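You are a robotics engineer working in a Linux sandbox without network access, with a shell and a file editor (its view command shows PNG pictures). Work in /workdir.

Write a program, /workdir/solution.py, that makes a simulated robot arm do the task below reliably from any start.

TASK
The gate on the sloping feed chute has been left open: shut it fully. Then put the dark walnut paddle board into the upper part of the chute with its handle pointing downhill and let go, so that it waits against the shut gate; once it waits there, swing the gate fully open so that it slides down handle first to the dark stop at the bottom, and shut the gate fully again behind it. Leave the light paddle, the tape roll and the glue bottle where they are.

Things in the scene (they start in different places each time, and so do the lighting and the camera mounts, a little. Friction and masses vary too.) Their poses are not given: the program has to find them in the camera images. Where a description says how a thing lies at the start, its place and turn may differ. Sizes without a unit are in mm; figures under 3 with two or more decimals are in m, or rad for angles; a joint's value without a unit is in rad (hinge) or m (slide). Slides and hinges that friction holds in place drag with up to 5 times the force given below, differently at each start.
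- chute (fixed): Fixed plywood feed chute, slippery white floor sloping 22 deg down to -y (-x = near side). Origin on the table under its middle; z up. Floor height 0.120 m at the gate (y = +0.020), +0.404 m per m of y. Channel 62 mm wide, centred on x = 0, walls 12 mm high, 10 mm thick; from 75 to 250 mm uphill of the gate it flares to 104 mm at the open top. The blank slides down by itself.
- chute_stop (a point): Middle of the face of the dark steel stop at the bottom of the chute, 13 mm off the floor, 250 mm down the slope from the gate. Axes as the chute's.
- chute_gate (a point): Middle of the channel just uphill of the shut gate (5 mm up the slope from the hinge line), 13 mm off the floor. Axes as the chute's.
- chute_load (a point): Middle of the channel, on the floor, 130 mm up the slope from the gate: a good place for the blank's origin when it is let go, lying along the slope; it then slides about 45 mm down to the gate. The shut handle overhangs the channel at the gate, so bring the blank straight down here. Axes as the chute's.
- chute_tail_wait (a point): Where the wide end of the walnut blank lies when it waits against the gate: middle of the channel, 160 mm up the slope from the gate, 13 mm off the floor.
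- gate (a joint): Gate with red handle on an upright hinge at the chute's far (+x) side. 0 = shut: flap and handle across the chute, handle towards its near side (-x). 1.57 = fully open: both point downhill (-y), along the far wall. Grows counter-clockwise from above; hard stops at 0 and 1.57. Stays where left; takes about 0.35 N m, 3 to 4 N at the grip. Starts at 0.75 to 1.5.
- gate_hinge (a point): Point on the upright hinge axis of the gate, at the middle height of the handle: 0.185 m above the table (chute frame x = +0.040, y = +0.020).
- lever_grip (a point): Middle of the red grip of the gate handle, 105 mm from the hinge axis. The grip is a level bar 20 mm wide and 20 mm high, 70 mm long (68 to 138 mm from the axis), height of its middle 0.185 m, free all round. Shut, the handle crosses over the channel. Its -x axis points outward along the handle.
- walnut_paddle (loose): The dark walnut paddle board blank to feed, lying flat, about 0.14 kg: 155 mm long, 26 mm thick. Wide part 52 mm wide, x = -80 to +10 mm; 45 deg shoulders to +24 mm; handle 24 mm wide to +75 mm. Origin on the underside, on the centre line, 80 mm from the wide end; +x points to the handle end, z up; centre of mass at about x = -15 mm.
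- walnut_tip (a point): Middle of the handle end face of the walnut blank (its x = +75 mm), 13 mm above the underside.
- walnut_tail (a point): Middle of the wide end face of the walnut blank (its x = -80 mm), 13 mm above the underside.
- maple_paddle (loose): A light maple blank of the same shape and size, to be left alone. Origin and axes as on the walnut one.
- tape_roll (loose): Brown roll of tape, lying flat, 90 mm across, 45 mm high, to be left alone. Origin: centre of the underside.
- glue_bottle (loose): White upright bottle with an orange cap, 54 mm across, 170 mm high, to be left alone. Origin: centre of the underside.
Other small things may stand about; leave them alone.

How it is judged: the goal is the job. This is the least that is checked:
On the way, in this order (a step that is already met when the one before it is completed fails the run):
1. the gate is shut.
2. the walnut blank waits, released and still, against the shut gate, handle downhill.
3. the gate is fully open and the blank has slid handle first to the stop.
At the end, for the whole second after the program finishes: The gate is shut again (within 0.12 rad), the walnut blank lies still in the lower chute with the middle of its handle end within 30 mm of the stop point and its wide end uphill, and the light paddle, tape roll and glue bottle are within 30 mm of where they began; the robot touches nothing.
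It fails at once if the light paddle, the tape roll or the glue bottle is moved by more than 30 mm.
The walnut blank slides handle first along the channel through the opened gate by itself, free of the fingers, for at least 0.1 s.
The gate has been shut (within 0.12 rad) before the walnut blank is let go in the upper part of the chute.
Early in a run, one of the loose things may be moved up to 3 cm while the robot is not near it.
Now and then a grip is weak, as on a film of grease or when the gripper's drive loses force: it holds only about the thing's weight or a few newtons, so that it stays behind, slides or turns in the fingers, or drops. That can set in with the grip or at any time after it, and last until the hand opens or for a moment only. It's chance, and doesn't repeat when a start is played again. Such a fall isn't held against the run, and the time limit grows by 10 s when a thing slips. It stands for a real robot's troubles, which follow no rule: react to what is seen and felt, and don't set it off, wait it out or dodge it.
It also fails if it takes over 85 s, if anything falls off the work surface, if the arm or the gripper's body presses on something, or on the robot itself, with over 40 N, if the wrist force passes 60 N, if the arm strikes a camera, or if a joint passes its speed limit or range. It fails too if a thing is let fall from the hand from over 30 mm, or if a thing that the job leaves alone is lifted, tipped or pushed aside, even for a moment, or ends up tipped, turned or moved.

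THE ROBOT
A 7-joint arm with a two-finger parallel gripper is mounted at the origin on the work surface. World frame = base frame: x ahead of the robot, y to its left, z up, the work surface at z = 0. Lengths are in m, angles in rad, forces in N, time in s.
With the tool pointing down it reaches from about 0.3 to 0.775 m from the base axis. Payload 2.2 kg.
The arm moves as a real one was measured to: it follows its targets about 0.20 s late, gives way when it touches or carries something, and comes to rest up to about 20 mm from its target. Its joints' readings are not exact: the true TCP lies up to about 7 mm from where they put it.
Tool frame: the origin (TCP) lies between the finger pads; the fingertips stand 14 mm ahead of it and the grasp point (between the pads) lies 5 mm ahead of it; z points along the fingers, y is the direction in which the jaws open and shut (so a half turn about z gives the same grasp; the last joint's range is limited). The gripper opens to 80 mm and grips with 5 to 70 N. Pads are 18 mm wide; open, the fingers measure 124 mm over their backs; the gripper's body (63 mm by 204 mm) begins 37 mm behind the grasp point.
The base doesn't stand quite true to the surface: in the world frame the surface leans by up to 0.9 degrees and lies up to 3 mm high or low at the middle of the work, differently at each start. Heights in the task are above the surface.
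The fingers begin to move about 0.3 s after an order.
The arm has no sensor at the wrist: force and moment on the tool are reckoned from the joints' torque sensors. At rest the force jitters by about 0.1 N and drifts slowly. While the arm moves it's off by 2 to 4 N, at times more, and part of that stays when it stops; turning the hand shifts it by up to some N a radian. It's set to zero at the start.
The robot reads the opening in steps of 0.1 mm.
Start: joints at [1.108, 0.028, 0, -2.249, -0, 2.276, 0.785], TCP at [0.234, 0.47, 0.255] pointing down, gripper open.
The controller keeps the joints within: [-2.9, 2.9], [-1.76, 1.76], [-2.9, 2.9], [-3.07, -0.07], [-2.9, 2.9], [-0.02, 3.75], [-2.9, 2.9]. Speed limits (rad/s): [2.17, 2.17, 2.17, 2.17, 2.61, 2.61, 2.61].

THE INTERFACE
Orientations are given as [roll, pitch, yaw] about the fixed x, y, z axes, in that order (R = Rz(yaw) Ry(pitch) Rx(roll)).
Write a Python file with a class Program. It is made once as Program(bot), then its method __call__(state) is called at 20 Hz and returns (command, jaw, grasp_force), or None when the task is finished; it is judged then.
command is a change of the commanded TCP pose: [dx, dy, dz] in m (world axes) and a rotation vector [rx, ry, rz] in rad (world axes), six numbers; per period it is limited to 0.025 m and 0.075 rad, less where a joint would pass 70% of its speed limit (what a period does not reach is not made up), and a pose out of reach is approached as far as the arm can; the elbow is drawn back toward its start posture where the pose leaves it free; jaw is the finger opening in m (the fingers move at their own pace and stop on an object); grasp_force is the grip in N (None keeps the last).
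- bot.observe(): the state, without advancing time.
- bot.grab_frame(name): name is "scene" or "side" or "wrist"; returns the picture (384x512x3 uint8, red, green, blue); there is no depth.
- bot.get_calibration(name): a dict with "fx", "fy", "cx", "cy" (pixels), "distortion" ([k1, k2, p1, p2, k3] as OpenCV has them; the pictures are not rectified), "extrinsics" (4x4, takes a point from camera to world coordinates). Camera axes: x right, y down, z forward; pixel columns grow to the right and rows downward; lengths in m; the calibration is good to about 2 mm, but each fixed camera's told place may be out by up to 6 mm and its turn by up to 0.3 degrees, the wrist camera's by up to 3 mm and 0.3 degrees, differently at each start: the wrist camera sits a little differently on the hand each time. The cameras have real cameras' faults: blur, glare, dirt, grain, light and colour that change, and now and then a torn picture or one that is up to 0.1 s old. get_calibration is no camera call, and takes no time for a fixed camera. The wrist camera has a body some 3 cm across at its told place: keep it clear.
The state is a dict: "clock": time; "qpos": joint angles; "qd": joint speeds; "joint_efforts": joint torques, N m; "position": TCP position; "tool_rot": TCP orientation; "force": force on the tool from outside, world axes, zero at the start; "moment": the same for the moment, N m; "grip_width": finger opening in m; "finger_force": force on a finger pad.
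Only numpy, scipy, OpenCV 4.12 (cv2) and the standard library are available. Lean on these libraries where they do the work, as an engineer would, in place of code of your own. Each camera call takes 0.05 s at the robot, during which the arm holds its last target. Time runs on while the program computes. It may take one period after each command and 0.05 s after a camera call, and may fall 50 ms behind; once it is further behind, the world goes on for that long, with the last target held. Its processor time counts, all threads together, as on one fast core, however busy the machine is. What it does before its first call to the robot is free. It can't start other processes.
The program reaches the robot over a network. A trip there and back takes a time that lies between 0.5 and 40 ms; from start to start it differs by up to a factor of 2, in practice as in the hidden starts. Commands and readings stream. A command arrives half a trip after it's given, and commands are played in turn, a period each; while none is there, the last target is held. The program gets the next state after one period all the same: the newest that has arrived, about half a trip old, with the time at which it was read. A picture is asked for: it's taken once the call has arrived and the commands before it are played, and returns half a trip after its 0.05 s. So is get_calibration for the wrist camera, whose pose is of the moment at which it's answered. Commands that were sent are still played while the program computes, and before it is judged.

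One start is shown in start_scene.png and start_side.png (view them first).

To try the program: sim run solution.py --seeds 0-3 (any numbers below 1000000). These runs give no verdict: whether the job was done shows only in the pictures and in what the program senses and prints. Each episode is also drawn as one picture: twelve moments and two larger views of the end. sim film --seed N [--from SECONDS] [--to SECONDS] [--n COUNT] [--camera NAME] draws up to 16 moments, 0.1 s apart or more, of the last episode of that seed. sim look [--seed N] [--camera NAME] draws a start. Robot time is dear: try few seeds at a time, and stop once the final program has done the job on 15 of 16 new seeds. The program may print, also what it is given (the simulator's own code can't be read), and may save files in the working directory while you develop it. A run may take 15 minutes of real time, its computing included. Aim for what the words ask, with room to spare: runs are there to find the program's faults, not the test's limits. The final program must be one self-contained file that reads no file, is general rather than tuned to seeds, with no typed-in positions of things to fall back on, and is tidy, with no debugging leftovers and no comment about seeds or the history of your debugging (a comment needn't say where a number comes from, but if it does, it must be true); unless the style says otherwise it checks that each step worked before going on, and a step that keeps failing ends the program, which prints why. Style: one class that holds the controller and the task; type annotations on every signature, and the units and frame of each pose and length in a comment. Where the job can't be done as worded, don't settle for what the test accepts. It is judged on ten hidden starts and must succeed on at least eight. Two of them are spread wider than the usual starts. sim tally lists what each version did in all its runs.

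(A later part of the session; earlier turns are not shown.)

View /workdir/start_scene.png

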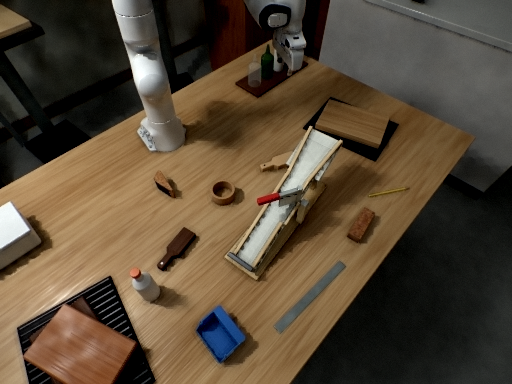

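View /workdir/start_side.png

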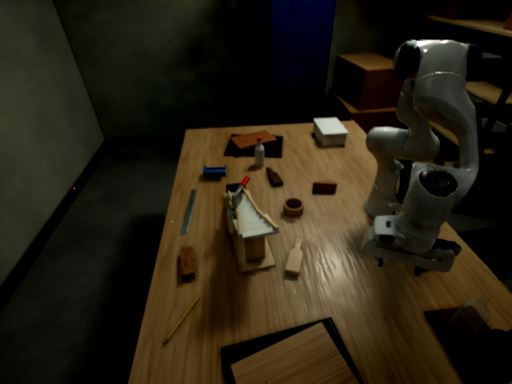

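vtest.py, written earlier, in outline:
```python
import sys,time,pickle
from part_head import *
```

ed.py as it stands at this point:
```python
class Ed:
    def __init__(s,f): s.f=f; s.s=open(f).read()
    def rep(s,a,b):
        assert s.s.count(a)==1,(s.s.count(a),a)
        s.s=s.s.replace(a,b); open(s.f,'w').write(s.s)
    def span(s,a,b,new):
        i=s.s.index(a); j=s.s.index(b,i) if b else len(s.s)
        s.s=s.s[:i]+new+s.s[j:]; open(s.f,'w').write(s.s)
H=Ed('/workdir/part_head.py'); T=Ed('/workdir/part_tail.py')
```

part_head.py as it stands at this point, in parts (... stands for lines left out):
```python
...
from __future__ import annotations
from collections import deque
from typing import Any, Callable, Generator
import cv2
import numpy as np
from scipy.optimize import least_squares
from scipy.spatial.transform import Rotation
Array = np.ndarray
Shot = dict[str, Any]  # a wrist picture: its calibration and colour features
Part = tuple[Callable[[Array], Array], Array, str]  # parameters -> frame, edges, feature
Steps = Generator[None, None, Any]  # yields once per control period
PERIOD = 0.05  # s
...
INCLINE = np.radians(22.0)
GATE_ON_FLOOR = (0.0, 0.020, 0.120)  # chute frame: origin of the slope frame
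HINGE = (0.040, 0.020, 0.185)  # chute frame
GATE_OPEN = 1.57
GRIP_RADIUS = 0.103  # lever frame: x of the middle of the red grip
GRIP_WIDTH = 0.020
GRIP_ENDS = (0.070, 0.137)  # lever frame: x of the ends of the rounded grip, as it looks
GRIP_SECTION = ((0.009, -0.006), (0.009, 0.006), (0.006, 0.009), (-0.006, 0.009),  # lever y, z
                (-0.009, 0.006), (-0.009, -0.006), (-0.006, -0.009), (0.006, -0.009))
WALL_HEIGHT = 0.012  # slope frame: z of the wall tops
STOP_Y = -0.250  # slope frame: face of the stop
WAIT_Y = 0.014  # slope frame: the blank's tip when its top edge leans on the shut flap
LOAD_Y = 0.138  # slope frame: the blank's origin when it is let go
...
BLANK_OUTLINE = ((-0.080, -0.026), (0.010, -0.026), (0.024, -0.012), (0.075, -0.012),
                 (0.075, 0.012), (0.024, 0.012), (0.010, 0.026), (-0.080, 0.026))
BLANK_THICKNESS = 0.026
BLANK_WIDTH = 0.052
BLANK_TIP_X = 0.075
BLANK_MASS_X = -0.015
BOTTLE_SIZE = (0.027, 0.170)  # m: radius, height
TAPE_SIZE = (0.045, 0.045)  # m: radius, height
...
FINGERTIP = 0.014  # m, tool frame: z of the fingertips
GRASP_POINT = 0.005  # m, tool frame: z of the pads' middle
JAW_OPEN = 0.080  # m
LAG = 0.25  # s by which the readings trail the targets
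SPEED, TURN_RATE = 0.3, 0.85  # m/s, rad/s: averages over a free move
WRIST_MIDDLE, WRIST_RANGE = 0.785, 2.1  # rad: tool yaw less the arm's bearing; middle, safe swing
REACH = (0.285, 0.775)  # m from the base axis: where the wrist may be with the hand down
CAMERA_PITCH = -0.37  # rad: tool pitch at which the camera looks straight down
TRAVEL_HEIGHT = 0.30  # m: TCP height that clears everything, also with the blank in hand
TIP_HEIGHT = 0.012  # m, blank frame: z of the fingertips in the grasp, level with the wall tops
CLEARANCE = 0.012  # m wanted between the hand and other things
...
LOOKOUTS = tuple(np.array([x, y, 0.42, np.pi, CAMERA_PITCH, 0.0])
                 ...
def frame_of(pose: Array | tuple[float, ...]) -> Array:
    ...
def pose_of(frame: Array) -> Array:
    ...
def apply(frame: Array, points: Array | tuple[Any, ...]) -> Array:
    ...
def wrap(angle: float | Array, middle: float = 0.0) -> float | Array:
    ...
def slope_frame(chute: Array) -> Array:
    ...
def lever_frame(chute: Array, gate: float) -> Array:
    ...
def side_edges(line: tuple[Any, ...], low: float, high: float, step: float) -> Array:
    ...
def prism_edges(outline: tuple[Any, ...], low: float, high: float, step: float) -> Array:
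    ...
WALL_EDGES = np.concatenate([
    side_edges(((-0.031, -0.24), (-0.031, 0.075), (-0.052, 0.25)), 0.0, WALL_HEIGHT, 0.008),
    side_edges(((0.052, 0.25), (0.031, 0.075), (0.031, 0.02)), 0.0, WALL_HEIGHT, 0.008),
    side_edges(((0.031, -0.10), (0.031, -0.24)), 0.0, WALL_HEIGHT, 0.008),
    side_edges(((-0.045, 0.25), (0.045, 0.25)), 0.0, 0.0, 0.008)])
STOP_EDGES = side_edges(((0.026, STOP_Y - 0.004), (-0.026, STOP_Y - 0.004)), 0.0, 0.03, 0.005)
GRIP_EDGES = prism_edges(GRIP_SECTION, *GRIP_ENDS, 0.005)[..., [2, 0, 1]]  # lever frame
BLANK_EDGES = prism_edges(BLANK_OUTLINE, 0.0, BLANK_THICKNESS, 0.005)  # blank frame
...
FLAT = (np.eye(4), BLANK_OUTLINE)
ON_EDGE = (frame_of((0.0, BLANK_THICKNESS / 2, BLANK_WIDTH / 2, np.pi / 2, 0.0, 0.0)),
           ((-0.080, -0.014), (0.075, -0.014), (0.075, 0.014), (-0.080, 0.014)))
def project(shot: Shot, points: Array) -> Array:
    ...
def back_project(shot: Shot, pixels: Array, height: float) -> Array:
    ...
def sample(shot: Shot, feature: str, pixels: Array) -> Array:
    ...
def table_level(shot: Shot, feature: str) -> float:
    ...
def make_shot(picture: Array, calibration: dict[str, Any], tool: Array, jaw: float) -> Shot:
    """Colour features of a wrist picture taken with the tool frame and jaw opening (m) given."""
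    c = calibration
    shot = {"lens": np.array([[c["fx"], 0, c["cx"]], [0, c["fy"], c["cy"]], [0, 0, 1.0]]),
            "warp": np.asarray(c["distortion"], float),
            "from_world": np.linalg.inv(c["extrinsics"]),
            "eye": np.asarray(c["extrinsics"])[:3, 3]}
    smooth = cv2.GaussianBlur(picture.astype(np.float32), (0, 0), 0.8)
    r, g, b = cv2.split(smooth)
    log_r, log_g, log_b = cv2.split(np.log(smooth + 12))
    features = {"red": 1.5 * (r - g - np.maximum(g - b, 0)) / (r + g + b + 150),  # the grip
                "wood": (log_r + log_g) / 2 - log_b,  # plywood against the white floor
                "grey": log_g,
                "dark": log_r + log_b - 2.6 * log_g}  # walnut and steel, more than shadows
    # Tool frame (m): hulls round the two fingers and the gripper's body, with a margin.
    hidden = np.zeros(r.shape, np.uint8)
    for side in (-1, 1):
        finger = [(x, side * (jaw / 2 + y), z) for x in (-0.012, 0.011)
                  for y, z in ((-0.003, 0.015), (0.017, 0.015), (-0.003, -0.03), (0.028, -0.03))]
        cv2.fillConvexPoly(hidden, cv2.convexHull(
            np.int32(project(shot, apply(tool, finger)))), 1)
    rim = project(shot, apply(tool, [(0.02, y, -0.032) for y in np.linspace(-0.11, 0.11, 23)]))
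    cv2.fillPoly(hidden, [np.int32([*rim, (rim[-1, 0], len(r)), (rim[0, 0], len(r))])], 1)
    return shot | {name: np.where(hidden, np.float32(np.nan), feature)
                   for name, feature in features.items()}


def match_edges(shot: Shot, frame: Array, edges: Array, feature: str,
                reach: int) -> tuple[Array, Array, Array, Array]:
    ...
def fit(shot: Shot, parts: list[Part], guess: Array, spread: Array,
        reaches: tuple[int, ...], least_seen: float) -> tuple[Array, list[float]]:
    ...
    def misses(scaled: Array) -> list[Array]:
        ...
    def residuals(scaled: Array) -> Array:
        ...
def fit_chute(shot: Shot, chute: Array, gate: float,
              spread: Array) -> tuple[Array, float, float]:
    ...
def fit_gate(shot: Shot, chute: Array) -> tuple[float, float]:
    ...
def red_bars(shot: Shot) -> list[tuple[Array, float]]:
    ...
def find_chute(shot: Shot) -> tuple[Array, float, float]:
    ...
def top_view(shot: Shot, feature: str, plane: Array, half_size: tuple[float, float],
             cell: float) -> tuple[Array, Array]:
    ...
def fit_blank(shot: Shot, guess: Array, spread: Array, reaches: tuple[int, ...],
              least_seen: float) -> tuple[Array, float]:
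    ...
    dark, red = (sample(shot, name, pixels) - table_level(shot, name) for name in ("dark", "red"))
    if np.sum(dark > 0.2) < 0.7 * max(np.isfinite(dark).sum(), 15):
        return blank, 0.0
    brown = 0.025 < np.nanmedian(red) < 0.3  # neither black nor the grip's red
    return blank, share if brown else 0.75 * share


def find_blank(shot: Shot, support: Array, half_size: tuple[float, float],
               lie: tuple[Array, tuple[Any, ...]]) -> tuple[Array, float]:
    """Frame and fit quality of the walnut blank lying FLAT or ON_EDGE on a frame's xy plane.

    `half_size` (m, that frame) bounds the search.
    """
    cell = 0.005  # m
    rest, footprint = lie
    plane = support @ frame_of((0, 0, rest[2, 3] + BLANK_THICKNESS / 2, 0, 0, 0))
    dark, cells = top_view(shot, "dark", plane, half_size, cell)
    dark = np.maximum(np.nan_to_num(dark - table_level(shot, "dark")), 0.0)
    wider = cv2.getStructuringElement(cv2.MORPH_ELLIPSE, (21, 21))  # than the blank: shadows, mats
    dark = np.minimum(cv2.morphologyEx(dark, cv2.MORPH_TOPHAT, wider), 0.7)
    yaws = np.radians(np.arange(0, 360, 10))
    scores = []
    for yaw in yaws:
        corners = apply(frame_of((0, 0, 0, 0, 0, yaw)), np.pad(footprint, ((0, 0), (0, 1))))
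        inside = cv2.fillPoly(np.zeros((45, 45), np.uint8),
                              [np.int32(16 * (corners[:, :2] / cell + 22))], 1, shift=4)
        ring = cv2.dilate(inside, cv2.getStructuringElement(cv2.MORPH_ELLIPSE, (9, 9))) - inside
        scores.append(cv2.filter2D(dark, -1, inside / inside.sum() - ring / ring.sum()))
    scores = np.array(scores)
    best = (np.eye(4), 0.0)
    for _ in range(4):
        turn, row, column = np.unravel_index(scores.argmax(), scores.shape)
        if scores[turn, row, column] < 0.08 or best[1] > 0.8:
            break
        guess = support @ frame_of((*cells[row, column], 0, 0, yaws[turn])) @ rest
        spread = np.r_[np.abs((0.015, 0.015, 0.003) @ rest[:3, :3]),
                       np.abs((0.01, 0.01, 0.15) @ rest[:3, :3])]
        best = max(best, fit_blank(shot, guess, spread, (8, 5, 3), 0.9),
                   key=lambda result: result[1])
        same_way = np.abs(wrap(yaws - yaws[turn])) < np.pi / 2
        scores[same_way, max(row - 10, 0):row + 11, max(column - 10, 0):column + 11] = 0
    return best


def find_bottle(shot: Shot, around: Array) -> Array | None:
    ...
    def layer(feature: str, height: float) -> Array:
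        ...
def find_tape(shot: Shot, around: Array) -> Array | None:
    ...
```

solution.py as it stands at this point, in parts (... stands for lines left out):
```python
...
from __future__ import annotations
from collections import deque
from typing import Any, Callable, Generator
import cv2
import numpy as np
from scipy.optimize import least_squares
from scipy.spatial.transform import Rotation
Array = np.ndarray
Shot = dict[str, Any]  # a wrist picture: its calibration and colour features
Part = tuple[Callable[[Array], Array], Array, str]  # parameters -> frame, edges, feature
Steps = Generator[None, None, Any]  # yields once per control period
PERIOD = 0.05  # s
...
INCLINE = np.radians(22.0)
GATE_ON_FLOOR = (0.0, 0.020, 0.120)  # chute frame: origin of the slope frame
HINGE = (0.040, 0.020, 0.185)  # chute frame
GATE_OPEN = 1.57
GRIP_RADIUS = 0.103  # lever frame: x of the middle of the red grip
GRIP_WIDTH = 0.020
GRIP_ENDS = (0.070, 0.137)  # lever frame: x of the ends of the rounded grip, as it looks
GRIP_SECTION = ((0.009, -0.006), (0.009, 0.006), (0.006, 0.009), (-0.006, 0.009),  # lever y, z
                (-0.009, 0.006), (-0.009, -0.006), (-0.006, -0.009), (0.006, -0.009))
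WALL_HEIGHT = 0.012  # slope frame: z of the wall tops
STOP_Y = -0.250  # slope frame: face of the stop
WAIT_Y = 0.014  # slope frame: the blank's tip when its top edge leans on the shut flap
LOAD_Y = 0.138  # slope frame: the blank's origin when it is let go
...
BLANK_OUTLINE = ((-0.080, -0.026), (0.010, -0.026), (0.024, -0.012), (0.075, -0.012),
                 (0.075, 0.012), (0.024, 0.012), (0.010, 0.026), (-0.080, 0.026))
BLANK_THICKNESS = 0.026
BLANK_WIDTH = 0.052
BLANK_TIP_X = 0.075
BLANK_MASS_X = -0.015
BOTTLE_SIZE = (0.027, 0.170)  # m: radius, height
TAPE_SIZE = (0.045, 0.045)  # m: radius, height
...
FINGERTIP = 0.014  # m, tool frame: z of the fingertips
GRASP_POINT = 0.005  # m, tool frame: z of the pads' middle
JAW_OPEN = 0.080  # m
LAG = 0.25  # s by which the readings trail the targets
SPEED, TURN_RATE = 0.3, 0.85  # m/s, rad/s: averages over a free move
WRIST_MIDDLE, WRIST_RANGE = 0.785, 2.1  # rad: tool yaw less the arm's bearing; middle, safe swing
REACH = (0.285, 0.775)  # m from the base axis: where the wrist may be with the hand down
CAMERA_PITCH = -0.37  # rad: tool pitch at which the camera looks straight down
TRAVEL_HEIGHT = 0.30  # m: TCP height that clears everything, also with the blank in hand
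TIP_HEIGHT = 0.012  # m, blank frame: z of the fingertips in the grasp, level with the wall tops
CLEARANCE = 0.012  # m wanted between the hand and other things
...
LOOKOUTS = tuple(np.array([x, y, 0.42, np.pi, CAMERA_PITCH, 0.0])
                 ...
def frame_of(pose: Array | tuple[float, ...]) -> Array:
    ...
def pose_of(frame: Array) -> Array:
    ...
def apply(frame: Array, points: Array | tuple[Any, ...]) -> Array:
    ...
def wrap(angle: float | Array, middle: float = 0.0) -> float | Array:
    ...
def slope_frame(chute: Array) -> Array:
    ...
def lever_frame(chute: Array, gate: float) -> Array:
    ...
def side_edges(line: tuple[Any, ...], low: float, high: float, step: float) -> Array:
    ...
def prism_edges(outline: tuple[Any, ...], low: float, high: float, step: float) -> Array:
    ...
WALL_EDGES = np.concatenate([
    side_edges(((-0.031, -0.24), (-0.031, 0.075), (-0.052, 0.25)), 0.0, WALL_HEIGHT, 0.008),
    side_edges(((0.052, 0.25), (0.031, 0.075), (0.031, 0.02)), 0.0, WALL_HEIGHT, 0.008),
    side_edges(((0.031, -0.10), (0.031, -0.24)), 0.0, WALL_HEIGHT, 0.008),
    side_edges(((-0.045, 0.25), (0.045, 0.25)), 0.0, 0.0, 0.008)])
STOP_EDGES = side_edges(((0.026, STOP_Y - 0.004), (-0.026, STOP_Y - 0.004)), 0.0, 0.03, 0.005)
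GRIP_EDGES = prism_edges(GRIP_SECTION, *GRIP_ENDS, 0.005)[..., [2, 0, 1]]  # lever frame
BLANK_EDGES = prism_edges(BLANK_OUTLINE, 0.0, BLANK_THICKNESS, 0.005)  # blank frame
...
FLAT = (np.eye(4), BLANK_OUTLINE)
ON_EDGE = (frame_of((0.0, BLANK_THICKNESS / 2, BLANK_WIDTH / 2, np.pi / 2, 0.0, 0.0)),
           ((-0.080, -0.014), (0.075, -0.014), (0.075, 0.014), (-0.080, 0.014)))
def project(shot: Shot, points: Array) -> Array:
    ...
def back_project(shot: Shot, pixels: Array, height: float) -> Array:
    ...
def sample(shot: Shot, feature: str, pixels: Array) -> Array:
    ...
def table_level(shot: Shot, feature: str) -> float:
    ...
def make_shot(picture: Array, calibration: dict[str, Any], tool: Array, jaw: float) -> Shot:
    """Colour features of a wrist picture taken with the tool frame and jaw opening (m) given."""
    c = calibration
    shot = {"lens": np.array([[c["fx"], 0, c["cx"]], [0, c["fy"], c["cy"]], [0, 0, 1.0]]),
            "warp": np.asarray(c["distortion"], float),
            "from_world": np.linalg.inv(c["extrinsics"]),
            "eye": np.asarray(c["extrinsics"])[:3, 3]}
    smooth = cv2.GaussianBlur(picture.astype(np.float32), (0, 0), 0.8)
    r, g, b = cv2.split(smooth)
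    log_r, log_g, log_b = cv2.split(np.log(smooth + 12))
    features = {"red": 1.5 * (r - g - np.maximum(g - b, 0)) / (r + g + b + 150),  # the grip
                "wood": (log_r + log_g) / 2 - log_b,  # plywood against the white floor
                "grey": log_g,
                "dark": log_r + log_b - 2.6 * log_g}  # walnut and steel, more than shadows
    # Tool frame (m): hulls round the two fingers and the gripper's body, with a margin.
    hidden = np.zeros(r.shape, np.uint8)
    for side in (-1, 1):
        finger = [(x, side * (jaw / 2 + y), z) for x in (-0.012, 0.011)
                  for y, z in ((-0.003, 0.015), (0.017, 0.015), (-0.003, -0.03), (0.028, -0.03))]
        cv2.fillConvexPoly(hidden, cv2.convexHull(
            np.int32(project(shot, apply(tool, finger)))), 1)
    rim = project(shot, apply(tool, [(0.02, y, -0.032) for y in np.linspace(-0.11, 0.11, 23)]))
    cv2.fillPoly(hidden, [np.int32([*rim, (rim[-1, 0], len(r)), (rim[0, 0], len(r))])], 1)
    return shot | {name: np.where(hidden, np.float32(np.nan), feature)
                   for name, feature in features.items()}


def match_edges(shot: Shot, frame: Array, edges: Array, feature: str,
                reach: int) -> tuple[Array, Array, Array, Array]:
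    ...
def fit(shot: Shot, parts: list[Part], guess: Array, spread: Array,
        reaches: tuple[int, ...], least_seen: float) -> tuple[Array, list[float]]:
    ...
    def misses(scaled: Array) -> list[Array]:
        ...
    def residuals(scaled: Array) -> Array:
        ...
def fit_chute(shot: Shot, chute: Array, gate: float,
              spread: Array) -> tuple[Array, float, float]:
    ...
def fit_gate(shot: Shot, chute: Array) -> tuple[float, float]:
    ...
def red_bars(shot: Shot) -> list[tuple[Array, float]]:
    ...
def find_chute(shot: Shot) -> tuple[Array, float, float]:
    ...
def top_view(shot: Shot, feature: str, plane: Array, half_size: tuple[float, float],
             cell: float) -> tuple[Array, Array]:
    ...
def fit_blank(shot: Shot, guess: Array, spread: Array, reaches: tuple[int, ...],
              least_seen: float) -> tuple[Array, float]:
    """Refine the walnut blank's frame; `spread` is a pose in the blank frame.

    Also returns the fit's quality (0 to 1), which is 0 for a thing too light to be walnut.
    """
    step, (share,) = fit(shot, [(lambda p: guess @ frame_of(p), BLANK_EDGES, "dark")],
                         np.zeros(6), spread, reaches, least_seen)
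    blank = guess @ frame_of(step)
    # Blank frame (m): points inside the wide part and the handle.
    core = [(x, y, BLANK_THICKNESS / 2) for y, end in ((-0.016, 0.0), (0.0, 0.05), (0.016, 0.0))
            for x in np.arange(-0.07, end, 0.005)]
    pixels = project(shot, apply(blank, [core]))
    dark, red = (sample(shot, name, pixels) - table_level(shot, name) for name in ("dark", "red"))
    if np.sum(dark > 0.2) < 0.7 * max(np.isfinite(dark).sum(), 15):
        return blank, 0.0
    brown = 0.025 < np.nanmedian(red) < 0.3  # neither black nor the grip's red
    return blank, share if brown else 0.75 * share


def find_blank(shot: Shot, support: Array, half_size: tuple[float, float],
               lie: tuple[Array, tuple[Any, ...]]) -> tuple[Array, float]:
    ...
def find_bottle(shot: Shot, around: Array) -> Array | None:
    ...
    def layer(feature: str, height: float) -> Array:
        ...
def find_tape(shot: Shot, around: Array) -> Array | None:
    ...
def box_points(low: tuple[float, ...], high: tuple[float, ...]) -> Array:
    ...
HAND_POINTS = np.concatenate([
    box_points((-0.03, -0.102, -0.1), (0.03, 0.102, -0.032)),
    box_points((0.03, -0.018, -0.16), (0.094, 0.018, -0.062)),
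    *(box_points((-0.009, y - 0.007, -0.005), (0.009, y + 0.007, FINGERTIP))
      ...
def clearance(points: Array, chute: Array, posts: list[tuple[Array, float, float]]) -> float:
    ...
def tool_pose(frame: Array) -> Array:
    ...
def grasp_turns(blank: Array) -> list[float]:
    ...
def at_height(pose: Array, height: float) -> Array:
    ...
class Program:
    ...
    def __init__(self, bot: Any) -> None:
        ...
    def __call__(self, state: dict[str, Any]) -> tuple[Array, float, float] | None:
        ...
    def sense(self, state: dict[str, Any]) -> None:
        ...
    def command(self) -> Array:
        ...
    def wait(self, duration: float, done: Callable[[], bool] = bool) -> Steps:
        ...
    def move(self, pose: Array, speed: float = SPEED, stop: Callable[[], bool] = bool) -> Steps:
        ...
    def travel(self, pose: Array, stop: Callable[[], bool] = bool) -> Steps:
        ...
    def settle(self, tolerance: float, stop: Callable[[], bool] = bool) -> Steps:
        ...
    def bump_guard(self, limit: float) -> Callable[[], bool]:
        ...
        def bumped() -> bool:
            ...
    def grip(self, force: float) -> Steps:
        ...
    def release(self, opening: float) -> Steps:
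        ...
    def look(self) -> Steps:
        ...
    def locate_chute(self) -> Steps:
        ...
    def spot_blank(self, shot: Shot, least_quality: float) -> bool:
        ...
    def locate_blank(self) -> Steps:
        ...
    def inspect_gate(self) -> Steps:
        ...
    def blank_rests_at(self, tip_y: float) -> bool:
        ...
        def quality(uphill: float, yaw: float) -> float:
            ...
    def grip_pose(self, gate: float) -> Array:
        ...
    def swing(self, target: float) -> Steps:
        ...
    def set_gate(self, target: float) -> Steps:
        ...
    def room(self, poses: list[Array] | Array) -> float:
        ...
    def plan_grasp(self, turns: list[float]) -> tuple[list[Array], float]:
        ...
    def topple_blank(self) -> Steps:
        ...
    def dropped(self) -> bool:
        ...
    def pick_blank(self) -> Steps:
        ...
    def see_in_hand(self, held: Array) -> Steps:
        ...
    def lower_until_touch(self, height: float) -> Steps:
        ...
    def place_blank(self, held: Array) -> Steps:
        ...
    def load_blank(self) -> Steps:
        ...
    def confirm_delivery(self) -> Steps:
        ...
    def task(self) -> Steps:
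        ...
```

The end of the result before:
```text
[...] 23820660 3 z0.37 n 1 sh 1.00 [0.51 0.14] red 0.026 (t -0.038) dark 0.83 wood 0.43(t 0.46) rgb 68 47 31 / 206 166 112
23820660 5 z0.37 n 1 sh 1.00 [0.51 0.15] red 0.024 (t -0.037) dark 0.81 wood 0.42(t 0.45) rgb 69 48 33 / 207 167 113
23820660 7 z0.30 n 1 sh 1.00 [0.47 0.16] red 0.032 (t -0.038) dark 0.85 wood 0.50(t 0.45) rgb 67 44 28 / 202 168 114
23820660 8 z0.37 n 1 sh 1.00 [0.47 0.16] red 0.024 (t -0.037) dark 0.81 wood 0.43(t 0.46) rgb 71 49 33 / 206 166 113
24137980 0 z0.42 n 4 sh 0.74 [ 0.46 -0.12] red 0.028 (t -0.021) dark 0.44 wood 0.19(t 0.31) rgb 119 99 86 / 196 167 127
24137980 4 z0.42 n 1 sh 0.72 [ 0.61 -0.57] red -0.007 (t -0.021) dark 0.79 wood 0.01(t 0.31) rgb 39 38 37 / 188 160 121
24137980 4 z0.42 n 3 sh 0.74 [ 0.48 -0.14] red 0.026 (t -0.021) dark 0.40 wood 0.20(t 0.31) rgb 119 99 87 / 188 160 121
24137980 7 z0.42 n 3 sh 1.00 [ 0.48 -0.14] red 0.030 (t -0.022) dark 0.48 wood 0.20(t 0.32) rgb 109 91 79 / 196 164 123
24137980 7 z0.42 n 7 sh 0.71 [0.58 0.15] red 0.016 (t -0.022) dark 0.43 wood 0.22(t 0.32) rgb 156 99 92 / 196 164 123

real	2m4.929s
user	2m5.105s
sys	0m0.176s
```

```bash
cd /workdir && nproc && cat > wt.py <<'E'
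import sys,glob,pickle,warnings
import numpy as np
warnings.simplefilter('ignore')
w=float(sys.argv[1])
src=open('part_head.py').read()
k=(0.14+0.48*0.6)/(0.14+0.48*(w-2))
k=(0.25+0.75*0.6)/(0.25+0.75*(w-2))
src=src.replace('"dark": log_r + log_b - 2.6 * log_g','"dark": %f*(log_r + log_b - %f * log_g)'%(k,w))
src=src.replace('''        best = max(best, fit_blank(shot, guess, spread, (8, 5, 3), 0.9),
                   key=lambda result: result[1])''','''        REC.append(fit_blank(shot, guess, spread, (8, 5, 3), 0.9))''').replace('for _ in range(4):','for _ in range(6):')
G={'REC':[]}; exec(src,G); G['cv2'].setNumThreads(1)
out={}
for f in sorted(glob.glob('old/*.pkl')):
    L=pickle.load(open(f,'rb'))
    for k,s in enumerate(L['shots']):
        if s[4]>.07 and s[3][2,3]>0.35:
            G['REC'].clear()
            G['find_blank'](G['make_shot'](*s[1:]),G['frame_of']((.53,0,L['chute'][2],0,0,0)),(.33,.55),G['FLAT'])
            out[f[6:14],k]=list(G['REC'])
pickle.dump(out,open('wt_%s.pk'%sys.argv[1],'wb'))
E
for w in 2.6 2.35 2.2 2.0; do python3 wt.py $w & done; wait
python3 - <<'E'
import pickle,numpy as np
W=('2.6','2.35','2.2','2.0'); D=[pickle.load(open(f'/workdir/wt_{w}.pk','rb')) for w in W]
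for key in D[0]:
    allc=[c for d in D for c in d[key]]
    if not allc: continue
    b,q=max(allc,key=lambda c:c[1]); s='%s %2d %s'%(*key,b[:2,3].round(2)); 
    for d in D:
        same=[(c[1],-i,np.linalg.norm(c[0][:2,3]-b[:2,3])) for i,c in enumerate(d[key]) if np.linalg.norm(c[0][:2,3]-b[:2,3])<0.015 and c[0][:3,0]@b[:3,0]>0.9]
        oth=[c[1] for c in d[key] if not(np.linalg.norm(c[0][:2,3]-b[:2,3])<0.015 and c[0][:3,0]@b[:3,0]>0.9)]
        t=max(same,default=(0,1,0)); s+=' | %.2f #%d %.1fmm f%.2f'%(t[0],1-t[1],t[2]*1000,max(oth,default=0))
    print(s)
E
```

```text
4
22446926  0 [ 0.52 -0.21] | 0.99 #1 0.3mm f0.68 | 1.00 #1 0.0mm f0.66 | 1.00 #1 0.5mm f0.61 | 0.98 #1 2.9mm f0.50
22446926  3 [ 0.54 -0.23] | 0.98 #2 0.1mm f0.48 | 1.00 #2 0.0mm f0.52 | 1.00 #2 0.1mm f0.52 | 0.99 #1 0.4mm f0.54
22653611  0 [ 0.44 -0.3 ] | 0.98 #1 0.0mm f0.53 | 0.98 #1 0.4mm f0.66 | 0.98 #1 1.0mm f0.54 | 0.90 #1 3.1mm f0.71
22653611  3 [ 0.45 -0.31] | 1.00 #1 0.0mm f0.46 | 1.00 #1 0.1mm f0.46 | 1.00 #1 0.3mm f0.49 | 0.99 #1 1.1mm f0.51
22657134  0 [0.46 0.14] | 0.99 #1 0.5mm f0.63 | 1.00 #1 0.0mm f0.64 | 1.00 #1 0.8mm f0.59 | 1.00 #1 2.7mm f0.53
22657134  3 [0.44 0.12] | 0.98 #1 0.4mm f0.52 | 0.98 #1 0.2mm f0.53 | 0.99 #1 0.0mm f0.53 | 0.98 #1 0.5mm f0.57
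22666992  0 [ 0.45 -0.15] | 0.97 #1 1.4mm f0.56 | 0.98 #1 1.3mm f0.57 | 0.98 #1 1.0mm f0.59 | 0.99 #1 0.0mm f0.55
22666992  3 [ 0.46 -0.18] | 0.98 #1 0.1mm f0.43 | 0.98 #1 0.1mm f0.45 | 1.00 #1 0.0mm f0.48 | 0.99 #1 0.5mm f0.53
22666992  8 [ 0.62 -0.25] | 0.59 #3 2.9mm f0.47 | 0.59 #3 2.2mm f0.47 | 0.64 #3 2.0mm f0.47 | 0.86 #3 0.0mm f0.57
22666992 11 [ 0.62 -0.25] | 0.52 #1 4.2mm f0.49 | 0.54 #1 4.0mm f0.52 | 0.55 #1 3.7mm f0.51 | 0.82 #1 0.0mm f0.59
22666992 13 [ 0.62 -0.25] | 0.55 #1 2.8mm f0.49 | 0.57 #1 3.6mm f0.47 | 0.59 #1 3.1mm f0.51 | 0.82 #1 0.0mm f0.55
22672946  0 [0.47 0.26] | 0.88 #1 1.0mm f0.57 | 0.97 #1 0.0mm f0.59 | 0.89 #1 3.8mm f0.61 | 0.79 #1 7.3mm f0.48
22672946  3 [0.46 0.25] | 0.95 #3 0.5mm f0.45 | 0.96 #3 0.3mm f0.49 | 1.00 #3 0.0mm f0.47 | 0.89 #3 0.6mm f0.59
22672946  5 [0.47 0.26] | 0.99 #1 0.3mm f0.46 | 0.99 #2 0.1mm f0.49 | 1.00 #3 0.0mm f0.46 | 0.92 #2 0.8mm f0.52
22912314  0 [ 0.51 -0.09] | 0.92 #1 0.2mm f0.64 | 0.98 #1 0.1mm f0.66 | 1.00 #1 0.0mm f0.53 | 0.96 #3 0.6mm f0.57
22912314  3 [ 0.52 -0.13] | 1.00 #1 0.0mm f0.54 | 1.00 #1 0.1mm f0.53 | 1.00 #1 0.4mm f0.53 | 1.00 #3 1.1mm f0.57
22912314  6 [0.52 0.14] | 1.00 #1 0.0mm f0.52 | 1.00 #1 0.0mm f0.52 | 1.00 #1 0.1mm f0.54 | 1.00 #1 0.3mm f0.62
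22912314  9 [ 0.51 -0.01] | 1.00 #1 0.0mm f0.56 | 1.00 #1 0.0mm f0.56 | 1.00 #1 0.1mm f0.56 | 1.00 #1 0.3mm f0.54
22912314 12 [0.48 0.02] | 1.00 #1 0.0mm f0.48 | 1.00 #1 0.1mm f0.51 | 1.00 #1 0.2mm f0.51 | 1.00 #2 0.8mm f0.58
22921973  0 [ 0.5  -0.21] | 0.97 #2 1.2mm f0.62 | 0.99 #1 0.0mm f0.55 | 0.98 #1 1.4mm f0.60 | 0.97 #1 4.0mm f0.61
22921973  3 [ 0.48 -0.22] | 1.00 #1 0.0mm f0.56 | 1.00 #1 0.3mm f0.56 | 1.00 #1 0.4mm f0.53 | 0.85 #1 0.4mm f0.52
22921973  5 [ 0.48 -0.22] | 1.00 #1 0.0mm f0.58 | 1.00 #1 0.5mm f0.59 | 1.00 #1 0.8mm f0.54 | 0.78 #1 1.5mm f0.49
22921973  8 [ 0.5  -0.22] | 0.98 #1 3.6mm f0.34 | 0.98 #1 2.1mm f0.35 | 0.99 #1 0.0mm f0.60 | 0.85 #1 3.0mm f0.53
22921973 11 [ 0.54 -0.08] | 1.00 #1 0.0mm f0.44 | 1.00 #1 1.3mm f0.46 | 1.00 #1 2.2mm f0.60 | 0.96 #1 3.6mm f0.54
22921973 14 [ 0.57 -0.1 ] | 0.89 #1 0.3mm f0.53 | 0.97 #1 0.2mm f0.56 | 0.99 #1 0.0mm f0.57 | 0.92 #1 0.9mm f0.57
22922680  0 [ 0.51 -0.24] | 0.98 #1 1.4mm f0.52 | 0.98 #1 0.8mm f0.56 | 0.99 #1 0.0mm f0.59 | 0.93 #1 2.3mm f0.48
22922680  3 [ 0.53 -0.26] | 0.94 #1 0.2mm f0.34 | 1.00 #1 0.0mm f0.40 | 1.00 #1 0.3mm f0.40 | 0.99 #1 1.1mm f0.58
22922680  6 [ 0.55 -0.27] | 0.91 #1 0.6mm f0.49 | 0.96 #1 0.4mm f0.54 | 1.00 #1 0.0mm f0.49 | 1.00 #1 1.1mm f0.59
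22922680  9 [ 0.82 -0.12] | 0.00 #0 0.0mm f0.48 | 0.00 #0 0.0mm f0.49 | 0.00 #0 0.0mm f0.50 | 1.00 #3 0.0mm f0.48
22922680 10 [0.58 0.51] | 0.48 #6 0.1mm f0.36 | 0.49 #5 0.0mm f0.37 | 0.47 #5 0.3mm f0.38 | 0.00 #0 0.0mm f0.29
22922680 11 [0.4  0.55] | 0.47 #2 0.0mm f0.39 | 0.47 #2 0.3mm f0.34 | 0.42 #4 0.6mm f0.34 | 0.00 #0 0.0mm f0.44
22922680 12 [0.64 0.51] | 0.54 #5 0.0mm f0.45 | 0.54 #5 0.1mm f0.45 | 0.00 #0 0.0mm f0.47 | 0.00 #0 0.0mm f0.48
22922680 14 [0.84 0.17] | 0.00 #0 0.0mm f0.46 | 0.00 #0 0.0mm f0.48 | 0.00 #0 0.0mm f0.48 | 0.55 #1 0.0mm f0.51
22922680 16 [0.47 0.48] | 0.40 #1 0.0mm f0.38 | 0.40 #1 0.1mm f0.38 | 0.40 #1 0.6mm f0.38 | 0.00 #0 0.0mm f0.37
22922680 17 [0.39 0.54] | 0.55 #2 0.0mm f0.45 | 0.53 #3 0.3mm f0.45 | 0.53 #3 0.7mm f0.44 | 0.00 #0 0.0mm f0.27
23206678  0 [ 0.36 -0.32] | 0.88 #1 1.9mm f0.67 | 0.89 #1 0.0mm f0.68 | 0.85 #1 2.0mm f0.67 | 0.61 #1 4.0mm f0.47
23206678  3 [ 0.39 -0.33] | 1.00 #1 0.0mm f0.52 | 1.00 #1 0.1mm f0.53 | 1.00 #1 0.2mm f0.54 | 0.94 #1 0.3mm f0.55
23206682  0 [0.39 0.28] | 0.81 #1 0.0mm f0.66 | 0.81 #1 0.5mm f0.66 | 0.78 #1 1.2mm f0.44 | 0.76 #1 3.8mm f0.45
23206682  3 [0.37 0.25] | 0.98 #1 0.1mm f0.41 | 1.00 #1 0.0mm f0.44 | 0.99 #2 0.1mm f0.56 | 0.87 #2 0.3mm f0.57
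23206682  6 [ 0.52 -0.01] | 0.60 #3 0.6mm f0.51 | 0.60 #3 0.4mm f0.49 | 0.69 #3 0.0mm f0.52 | 0.62 #4 8.2mm f0.39
23206682  7 [ 0.52 -0.01] | 0.46 #4 2.4mm f0.49 | 0.48 #3 2.0mm f0.52 | 0.49 #3 1.7mm f0.30 | 0.58 #6 0.0mm f0.49
23206682  8 [ 0.52 -0.01] | 0.53 #4 12.4mm f0.24 | 0.54 #3 12.4mm f0.24 | 0.47 #3 1.3mm f0.28 | 0.62 #5 0.0mm f0.40
23206682  9 [ 0.52 -0.01] | 0.54 #4 12.7mm f0.24 | 0.46 #3 1.6mm f0.29 | 0.47 #3 1.3mm f0.29 | 0.59 #6 0.0mm f0.40
23206689  0 [0.45 0.3 ] | 1.00 #1 0.0mm f0.55 | 1.00 #1 0.2mm f0.54 | 0.98 #1 0.7mm f0.54 | 0.78 #1 2.0mm f0.55
23206689  3 [0.42 0.31] | 0.98 #1 0.3mm f0.48 | 0.99 #1 0.2mm f0.46 | 1.00 #1 0.0mm f0.46 | 0.97 #3 0.9mm f0.53
23206689  6 [0.55 0.16] | 0.92 #1 0.9mm f0.59 | 0.92 #1 0.5mm f0.53 | 0.99 #1 0.0mm f0.52 | 0.99 #2 2.3mm f0.25
23206689  7 [0.55 0.15] | 0.94 #1 0.3mm f0.54 | 0.97 #1 0.2mm f0.54 | 1.00 #2 0.0mm f0.54 | 0.99 #3 0.5mm f0.53
23206768  0 [0.5  0.13] | 1.00 #1 0.0mm f0.55 | 1.00 #1 0.3mm f0.54 | 1.00 #1 0.6mm f0.52 | 0.60 #3 4.1mm f0.27
23206768  3 [0.51 0.15] | 1.00 #1 0.0mm f0.55 | 1.00 #1 0.2mm f0.49 | 1.00 #1 0.4mm f0.52 | 0.64 #3 2.0mm f0.35
23206768  4 [0.51 0.16] | 1.00 #1 0.0mm f0.41 | 1.00 #1 0.3mm f0.41 | 0.92 #3 0.7mm f0.47 | 0.67 #3 4.4mm f0.52
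23206768  5 [0.51 0.14] | 0.99 #1 0.0mm f0.57 | 0.99 #1 0.4mm f0.58 | 0.99 #1 0.9mm f0.55 | 0.71 #3 1.4mm f0.44
23206768  6 [0.51 0.15] | 1.00 #1 0.0mm f0.54 | 1.00 #1 0.2mm f0.57 | 0.97 #1 0.4mm f0.57 | 0.71 #1 3.7mm f0.39
23387040  0 [0.45 0.32] | 0.97 #1 1.0mm f0.71 | 0.99 #1 0.0mm f0.72 | 0.96 #1 1.7mm f0.72 | 0.89 #2 6.4mm f0.54
23387040  3 [0.43 0.3 ] | 1.00 #1 0.0mm f0.52 | 1.00 #1 0.1mm f0.54 | 1.00 #1 0.4mm f0.55 | 0.88 #1 0.9mm f0.54
23387122  0 [ 0.4  -0.22] | 0.77 #1 1.3mm f0.65 | 0.77 #1 0.9mm f0.64 | 0.78 #1 0.0mm f0.63 | 0.63 #1 2.7mm f0.46
23387122  3 [ 0.39 -0.22] | 0.99 #1 0.4mm f0.48 | 1.00 #1 0.0mm f0.48 | 0.99 #1 0.3mm f0.54 | 0.75 #1 0.9mm f0.43
23387137  0 [0.53 0.12] | 1.00 #1 0.0mm f0.53 | 1.00 #1 0.7mm f0.52 | 1.00 #1 1.6mm f0.53 | 0.87 #2 3.6mm f0.52
23387137  3 [0.54 0.12] | 0.99 #1 0.2mm f0.57 | 1.00 #1 0.0mm f0.56 | 0.99 #1 0.1mm f0.56 | 0.96 #1 0.3mm f0.52
23387140  0 [0.44 0.16] | 0.99 #1 0.4mm f0.61 | 1.00 #1 0.0mm f0.65 | 1.00 #1 0.6mm f0.57 | 0.95 #1 3.6mm f0.57
23387140  3 [0.43 0.19] | 1.00 #1 0.0mm f0.54 | 1.00 #1 0.3mm f0.54 | 1.00 #1 0.5mm f0.55 | 0.98 #1 0.8mm f0.54
23431925  0 [0.46 0.49] | 0.66 #6 0.0mm f0.57 | 0.53 #4 0.8mm f0.60 | 0.48 #4 1.7mm f0.62 | 0.00 #0 0.0mm f0.62
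23431925  3 [0.39 0.25] | 0.78 #1 0.0mm f0.67 | 0.78 #1 0.6mm f0.62 | 0.77 #1 1.8mm f0.59 | 0.66 #1 4.4mm f0.64
23431925  4 [0.39 0.25] | 1.00 #1 0.0mm f0.57 | 1.00 #1 0.1mm f0.54 | 1.00 #1 0.4mm f0.56 | 0.94 #2 0.8mm f0.56
23432040  0 [0.48 0.31] | 0.98 #1 1.6mm f0.38 | 0.98 #1 0.9mm f0.38 | 0.99 #1 0.0mm f0.37 | 0.96 #3 2.6mm f0.53
23432040  3 [0.47 0.32] | 1.00 #2 0.0mm f0.56 | 1.00 #1 0.1mm f0.54 | 1.00 #1 0.3mm f0.54 | 1.00 #1 0.9mm f0.53
23433845  0 [ 0.46 -0.11] | 1.00 #1 0.0mm f0.67 | 1.00 #1 0.6mm f0.61 | 0.98 #1 1.1mm f0.60 | 0.79 #1 2.4mm f0.71
23433845  3 [ 0.48 -0.11] | 0.99 #1 0.2mm f0.51 | 0.99 #1 0.1mm f0.58 | 1.00 #1 0.0mm f0.58 | 0.77 #1 1.6mm f0.57
23433845  5 [ 0.48 -0.11] | 0.96 #1 0.6mm f0.32 | 0.97 #1 0.2mm f0.52 | 1.00 #1 0.0mm f0.54 | 0.84 #1 1.7mm f0.61
23433845  7 [ 0.48 -0.1 ] | 0.97 #1 0.3mm f0.32 | 1.00 #1 0.0mm f0.57 | 1.00 #1 0.3mm f0.52 | 0.92 #1 1.5mm f0.63
23433877  0 [ 0.43 -0.2 ] | 0.99 #1 2.4mm f0.52 | 0.99 #1 1.4mm f0.53 | 1.00 #1 0.0mm f0.62 | 1.00 #1 1.7mm f0.58
23433877  3 [ 0.43 -0.22] | 1.00 #1 0.0mm f0.50 | 1.00 #1 0.1mm f0.58 | 1.00 #1 0.3mm f0.59 | 0.97 #1 0.7mm f0.57
23743986  0 [ 0.46 -0.11] | 1.00 #1 0.0mm f0.64 | 1.00 #1 0.7mm f0.64 | 0.98 #1 1.2mm f0.62 | 0.76 #1 2.5mm f0.68
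23743986  3 [ 0.48 -0.11] | 0.99 #1 0.2mm f0.52 | 1.00 #1 0.0mm f0.56 | 0.99 #1 0.3mm f0.57 | 0.77 #1 1.2mm f0.49
23820614  0 [0.45 0.3 ] | 1.00 #1 0.0mm f0.54 | 1.00 #1 0.3mm f0.53 | 0.96 #1 0.7mm f0.53 | 0.78 #1 1.9mm f0.50
23820614  3 [0.42 0.31] | 0.98 #1 0.1mm f0.48 | 1.00 #1 0.0mm f0.42 | 1.00 #1 0.2mm f0.46 | 0.97 #3 1.1mm f0.55
23820614  6 [0.43 0.3 ] | 0.91 #1 0.0mm f0.54 | 0.91 #1 0.3mm f0.52 | 0.88 #1 0.6mm f0.47 | 0.64 #1 0.9mm f0.46
23820614  7 [0.43 0.31] | 1.00 #1 0.0mm f0.56 | 1.00 #1 0.0mm f0.49 | 1.00 #1 0.2mm f0.58 | 1.00 #1 0.6mm f0.58
23820614 10 [0.44 0.23] | 1.00 #1 0.0mm f0.49 | 1.00 #1 0.1mm f0.45 | 1.00 #2 0.3mm f0.42 | 1.00 #3 0.8mm f0.56
23820616  0 [0.39 0.28] | 0.81 #1 0.0mm f0.66 | 0.81 #1 0.6mm f0.66 | 0.79 #1 1.4mm f0.44 | 0.78 #1 4.4mm f0.36
23820616  3 [0.37 0.25] | 0.98 #1 0.2mm f0.43 | 0.99 #1 0.1mm f0.45 | 1.00 #2 0.0mm f0.54 | 0.90 #2 0.2mm f0.60
23820616  5 [0.39 0.25] | 0.95 #1 0.2mm f0.53 | 0.98 #1 0.1mm f0.54 | 1.00 #1 0.0mm f0.54 | 0.98 #3 0.5mm f0.54
23820660  0 [0.5  0.13] | 1.00 #1 0.0mm f0.58 | 1.00 #1 0.3mm f0.57 | 0.98 #1 0.8mm f0.54 | 0.71 #3 4.9mm f0.00
23820660  3 [0.51 0.14] | 1.00 #1 0.0mm f0.57 | 1.00 #1 0.0mm f0.59 | 1.00 #1 0.1mm f0.58 | 0.61 #3 1.8mm f0.39
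23820660  5 [0.51 0.15] | 1.00 #1 0.0mm f0.68 | 1.00 #1 0.1mm f0.75 | 1.00 #1 0.2mm f0.58 | 0.58 #1 1.2mm f0.41
23820660  8 [0.47 0.16] | 1.00 #1 0.0mm f0.41 | 1.00 #1 0.1mm f0.72 | 1.00 #1 0.2mm f0.72 | 0.65 #1 2.8mm f0.42
24137980  0 [ 0.46 -0.12] | 0.74 #4 1.9mm f0.51 | 0.80 #4 1.7mm f0.56 | 0.93 #3 1.4mm f0.55 | 0.99 #3 0.0mm f0.55
24137980  3 [ 0.48 -0.15] | 0.67 #1 3.0mm f0.46 | 0.66 #1 3.2mm f0.49 | 0.73 #3 2.8mm f0.53 | 1.00 #3 0.0mm f0.57
24137980  4 [ 0.48 -0.14] | 0.74 #3 2.2mm f0.54 | 0.78 #3 1.9mm f0.54 | 0.90 #3 1.5mm f0.59 | 1.00 #3 0.0mm f0.60
24137980  5 [ 0.48 -0.15] | 0.54 #3 2.5mm f0.49 | 0.61 #3 2.3mm f0.44 | 0.85 #3 0.4mm f0.51 | 1.00 #3 0.0mm f0.57
24137980  6 [ 0.48 -0.13] | 0.00 #0 0.0mm f0.43 | 0.00 #0 0.0mm f0.40 | 0.00 #0 0.0mm f0.41 | 0.89 #5 0.0mm f0.36
24137980  7 [ 0.48 -0.14] | 1.00 #3 0.0mm f0.53 | 1.00 #3 0.5mm f0.65 | 1.00 #3 0.9mm f0.67 | 0.86 #3 1.6mm f0.51
24137980  8 [ 0.48 -0.15] | 0.65 #3 4.1mm f0.54 | 0.67 #3 4.0mm f0.51 | 0.80 #3 3.7mm f0.53 | 0.99 #3 0.0mm f0.56
24137980  9 [ 0.49 -0.13] | 0.61 #5 10.4mm f0.51 | 0.63 #4 9.9mm f0.54 | 0.65 #4 0.0mm f0.51 | 0.65 #4 5.1mm f0.47
```

```bash
cd /workdir && python3 - <<'E'
from ed import *
H.rep('''                "dark": log_r + log_b - 2.6 * log_g}  # walnut and steel, more than shadows
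''','''                "dark": log_r + log_b - 2.6 * log_g,  # walnut and steel, more than shadows
                "tint": 3 * (log_r + log_b - 2 * log_g)}  # walnut under glare; blind to shadows
''')
H.rep('''    step, (share,) = fit(shot, [(lambda p: guess @ frame_of(p), BLANK_EDGES, "dark")],
                         np.zeros(6), spread, reaches, least_seen)
    blank = guess @ frame_of(step)
''','''    blank, share = guess, 0.0
    for feature in ("dark", "tint"):
        if share < 0.9:
            step, (found,) = fit(shot, [(lambda p: guess @ frame_of(p), BLANK_EDGES, feature)],
                                 np.zeros(6), spread, reaches, least_seen)
            if found > share:
                blank, share = guess @ frame_of(step), found
''')
E
cat > rank.py <<'E'
from vtest import *
import glob,warnings
warnings.simplefilter('ignore')
W=('2.6','2.35','2.2','2.0'); D=[pickle.load(open(f'wt_{w}.pk','rb')) for w in W]
yaws = np.radians(np.arange(0, 360, 10)); cell=0.005; K=[]
for yaw in yaws:
    corners = apply(frame_of((0, 0, 0, 0, 0, yaw)), np.pad(BLANK_OUTLINE, ((0, 0), (0, 1))))
    inside = cv2.fillPoly(np.zeros((45, 45), np.uint8),[np.int32(16 * (corners[:, :2] / cell + 22))], 1, shift=4)
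    ring = cv2.dilate(inside, cv2.getStructuringElement(cv2.MORPH_ELLIPSE, (9, 9))) - inside
    K.append(inside / inside.sum() - ring / ring.sum())
V=[(1,0,.7),(1,0,.45),(.5,.5,.45),(.5,.5,.35),(.7,.3,.4),('min',0,.4)]
res=[]; vals=[]
for key in D[0]:
    allc=[c for d in D for c in d[key]]
    b,q=max(allc,key=lambda c:c[1])
    if q<0.76 or abs(b[0,3]-.62)<.01: continue
    L=pickle.load(open(f'old/r_{key[0]}.pkl','rb')); shot=make_shot(*L['shots'][key[1]][1:])
    plane=frame_of((.53,0,L['chute'][2]+.013,0,0,0))
    d,cells=top_view(shot,'dark',plane,(.33,.55),cell); t,_=top_view(shot,'tint',plane,(.33,.55),cell)
    d=d-table_level(shot,'dark'); t=t-table_level(shot,'tint')
    px=project(shot,apply(b,[[(x,0,.013) for x in np.arange(-.07,.05,.005)]]))
    v=[np.nanpercentile(sample(shot,n,px)-table_level(shot,n),30) for n in ('dark','tint')]
    row=[]
    for a,c,cap in V:
        m=np.maximum(np.nan_to_num(np.minimum(d,t) if a=='min' else a*d+c*t),0).astype(np.float32)
        m=np.minimum(cv2.morphologyEx(m,cv2.MORPH_TOPHAT,cv2.getStructuringElement(cv2.MORPH_ELLIPSE,(21,21))),cap)
        sc=np.array([cv2.filter2D(m,-1,k) for k in K]); r=9
        for n in range(8):
            tu,ro,co=np.unravel_index(sc.argmax(),sc.shape)
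            p=apply(plane,cells[ro,co])
            if np.linalg.norm(p[:2]-b[:2,3])<0.02 and abs(wrap(yaws[tu]-pose_of(b)[5]))<0.3: r=n+1; break
            sc[np.abs(wrap(yaws - yaws[tu])) < np.pi / 2, max(ro - 10, 0):ro + 11, max(co - 10, 0):co + 11] = 0
        row.append(r)
    res.append(row); vals.append(v)
    if max(row)>2: print(key,row,np.round(v,2))
print(np.mean(res,axis=0),np.min(vals,axis=0),np.max(vals,axis=0))
E
python3 rank.py
```

```text
('22657134', 3) [1, 2, 1, 3, 2, 1] [0.82 0.9 ]
('22672946', 3) [3, 1, 1, 1, 1, 1] [0.56 0.52]
('22922680', 9) [9, 9, 2, 9, 9, 1] [0.63 0.63]
('24137980', 0) [4, 1, 1, 1, 1, 1] [0.39 0.42]
('24137980', 4) [3, 1, 1, 1, 1, 1] [0.37 0.42]
('24137980', 5) [3, 1, 1, 1, 1, 1] [0.41 0.46]
('24137980', 6) [9, 9, 9, 7, 9, 9] [0.11 0.36]
('24137980', 7) [3, 1, 1, 1, 1, 1] [0.45 0.42]
('24137980', 8) [3, 1, 1, 1, 1, 1] [0.41 0.45]
[1.4103 1.2179 1.1154 1.2821 1.2692 1.1026] [0.1074 0.3634] [0.9114 0.9107]
```

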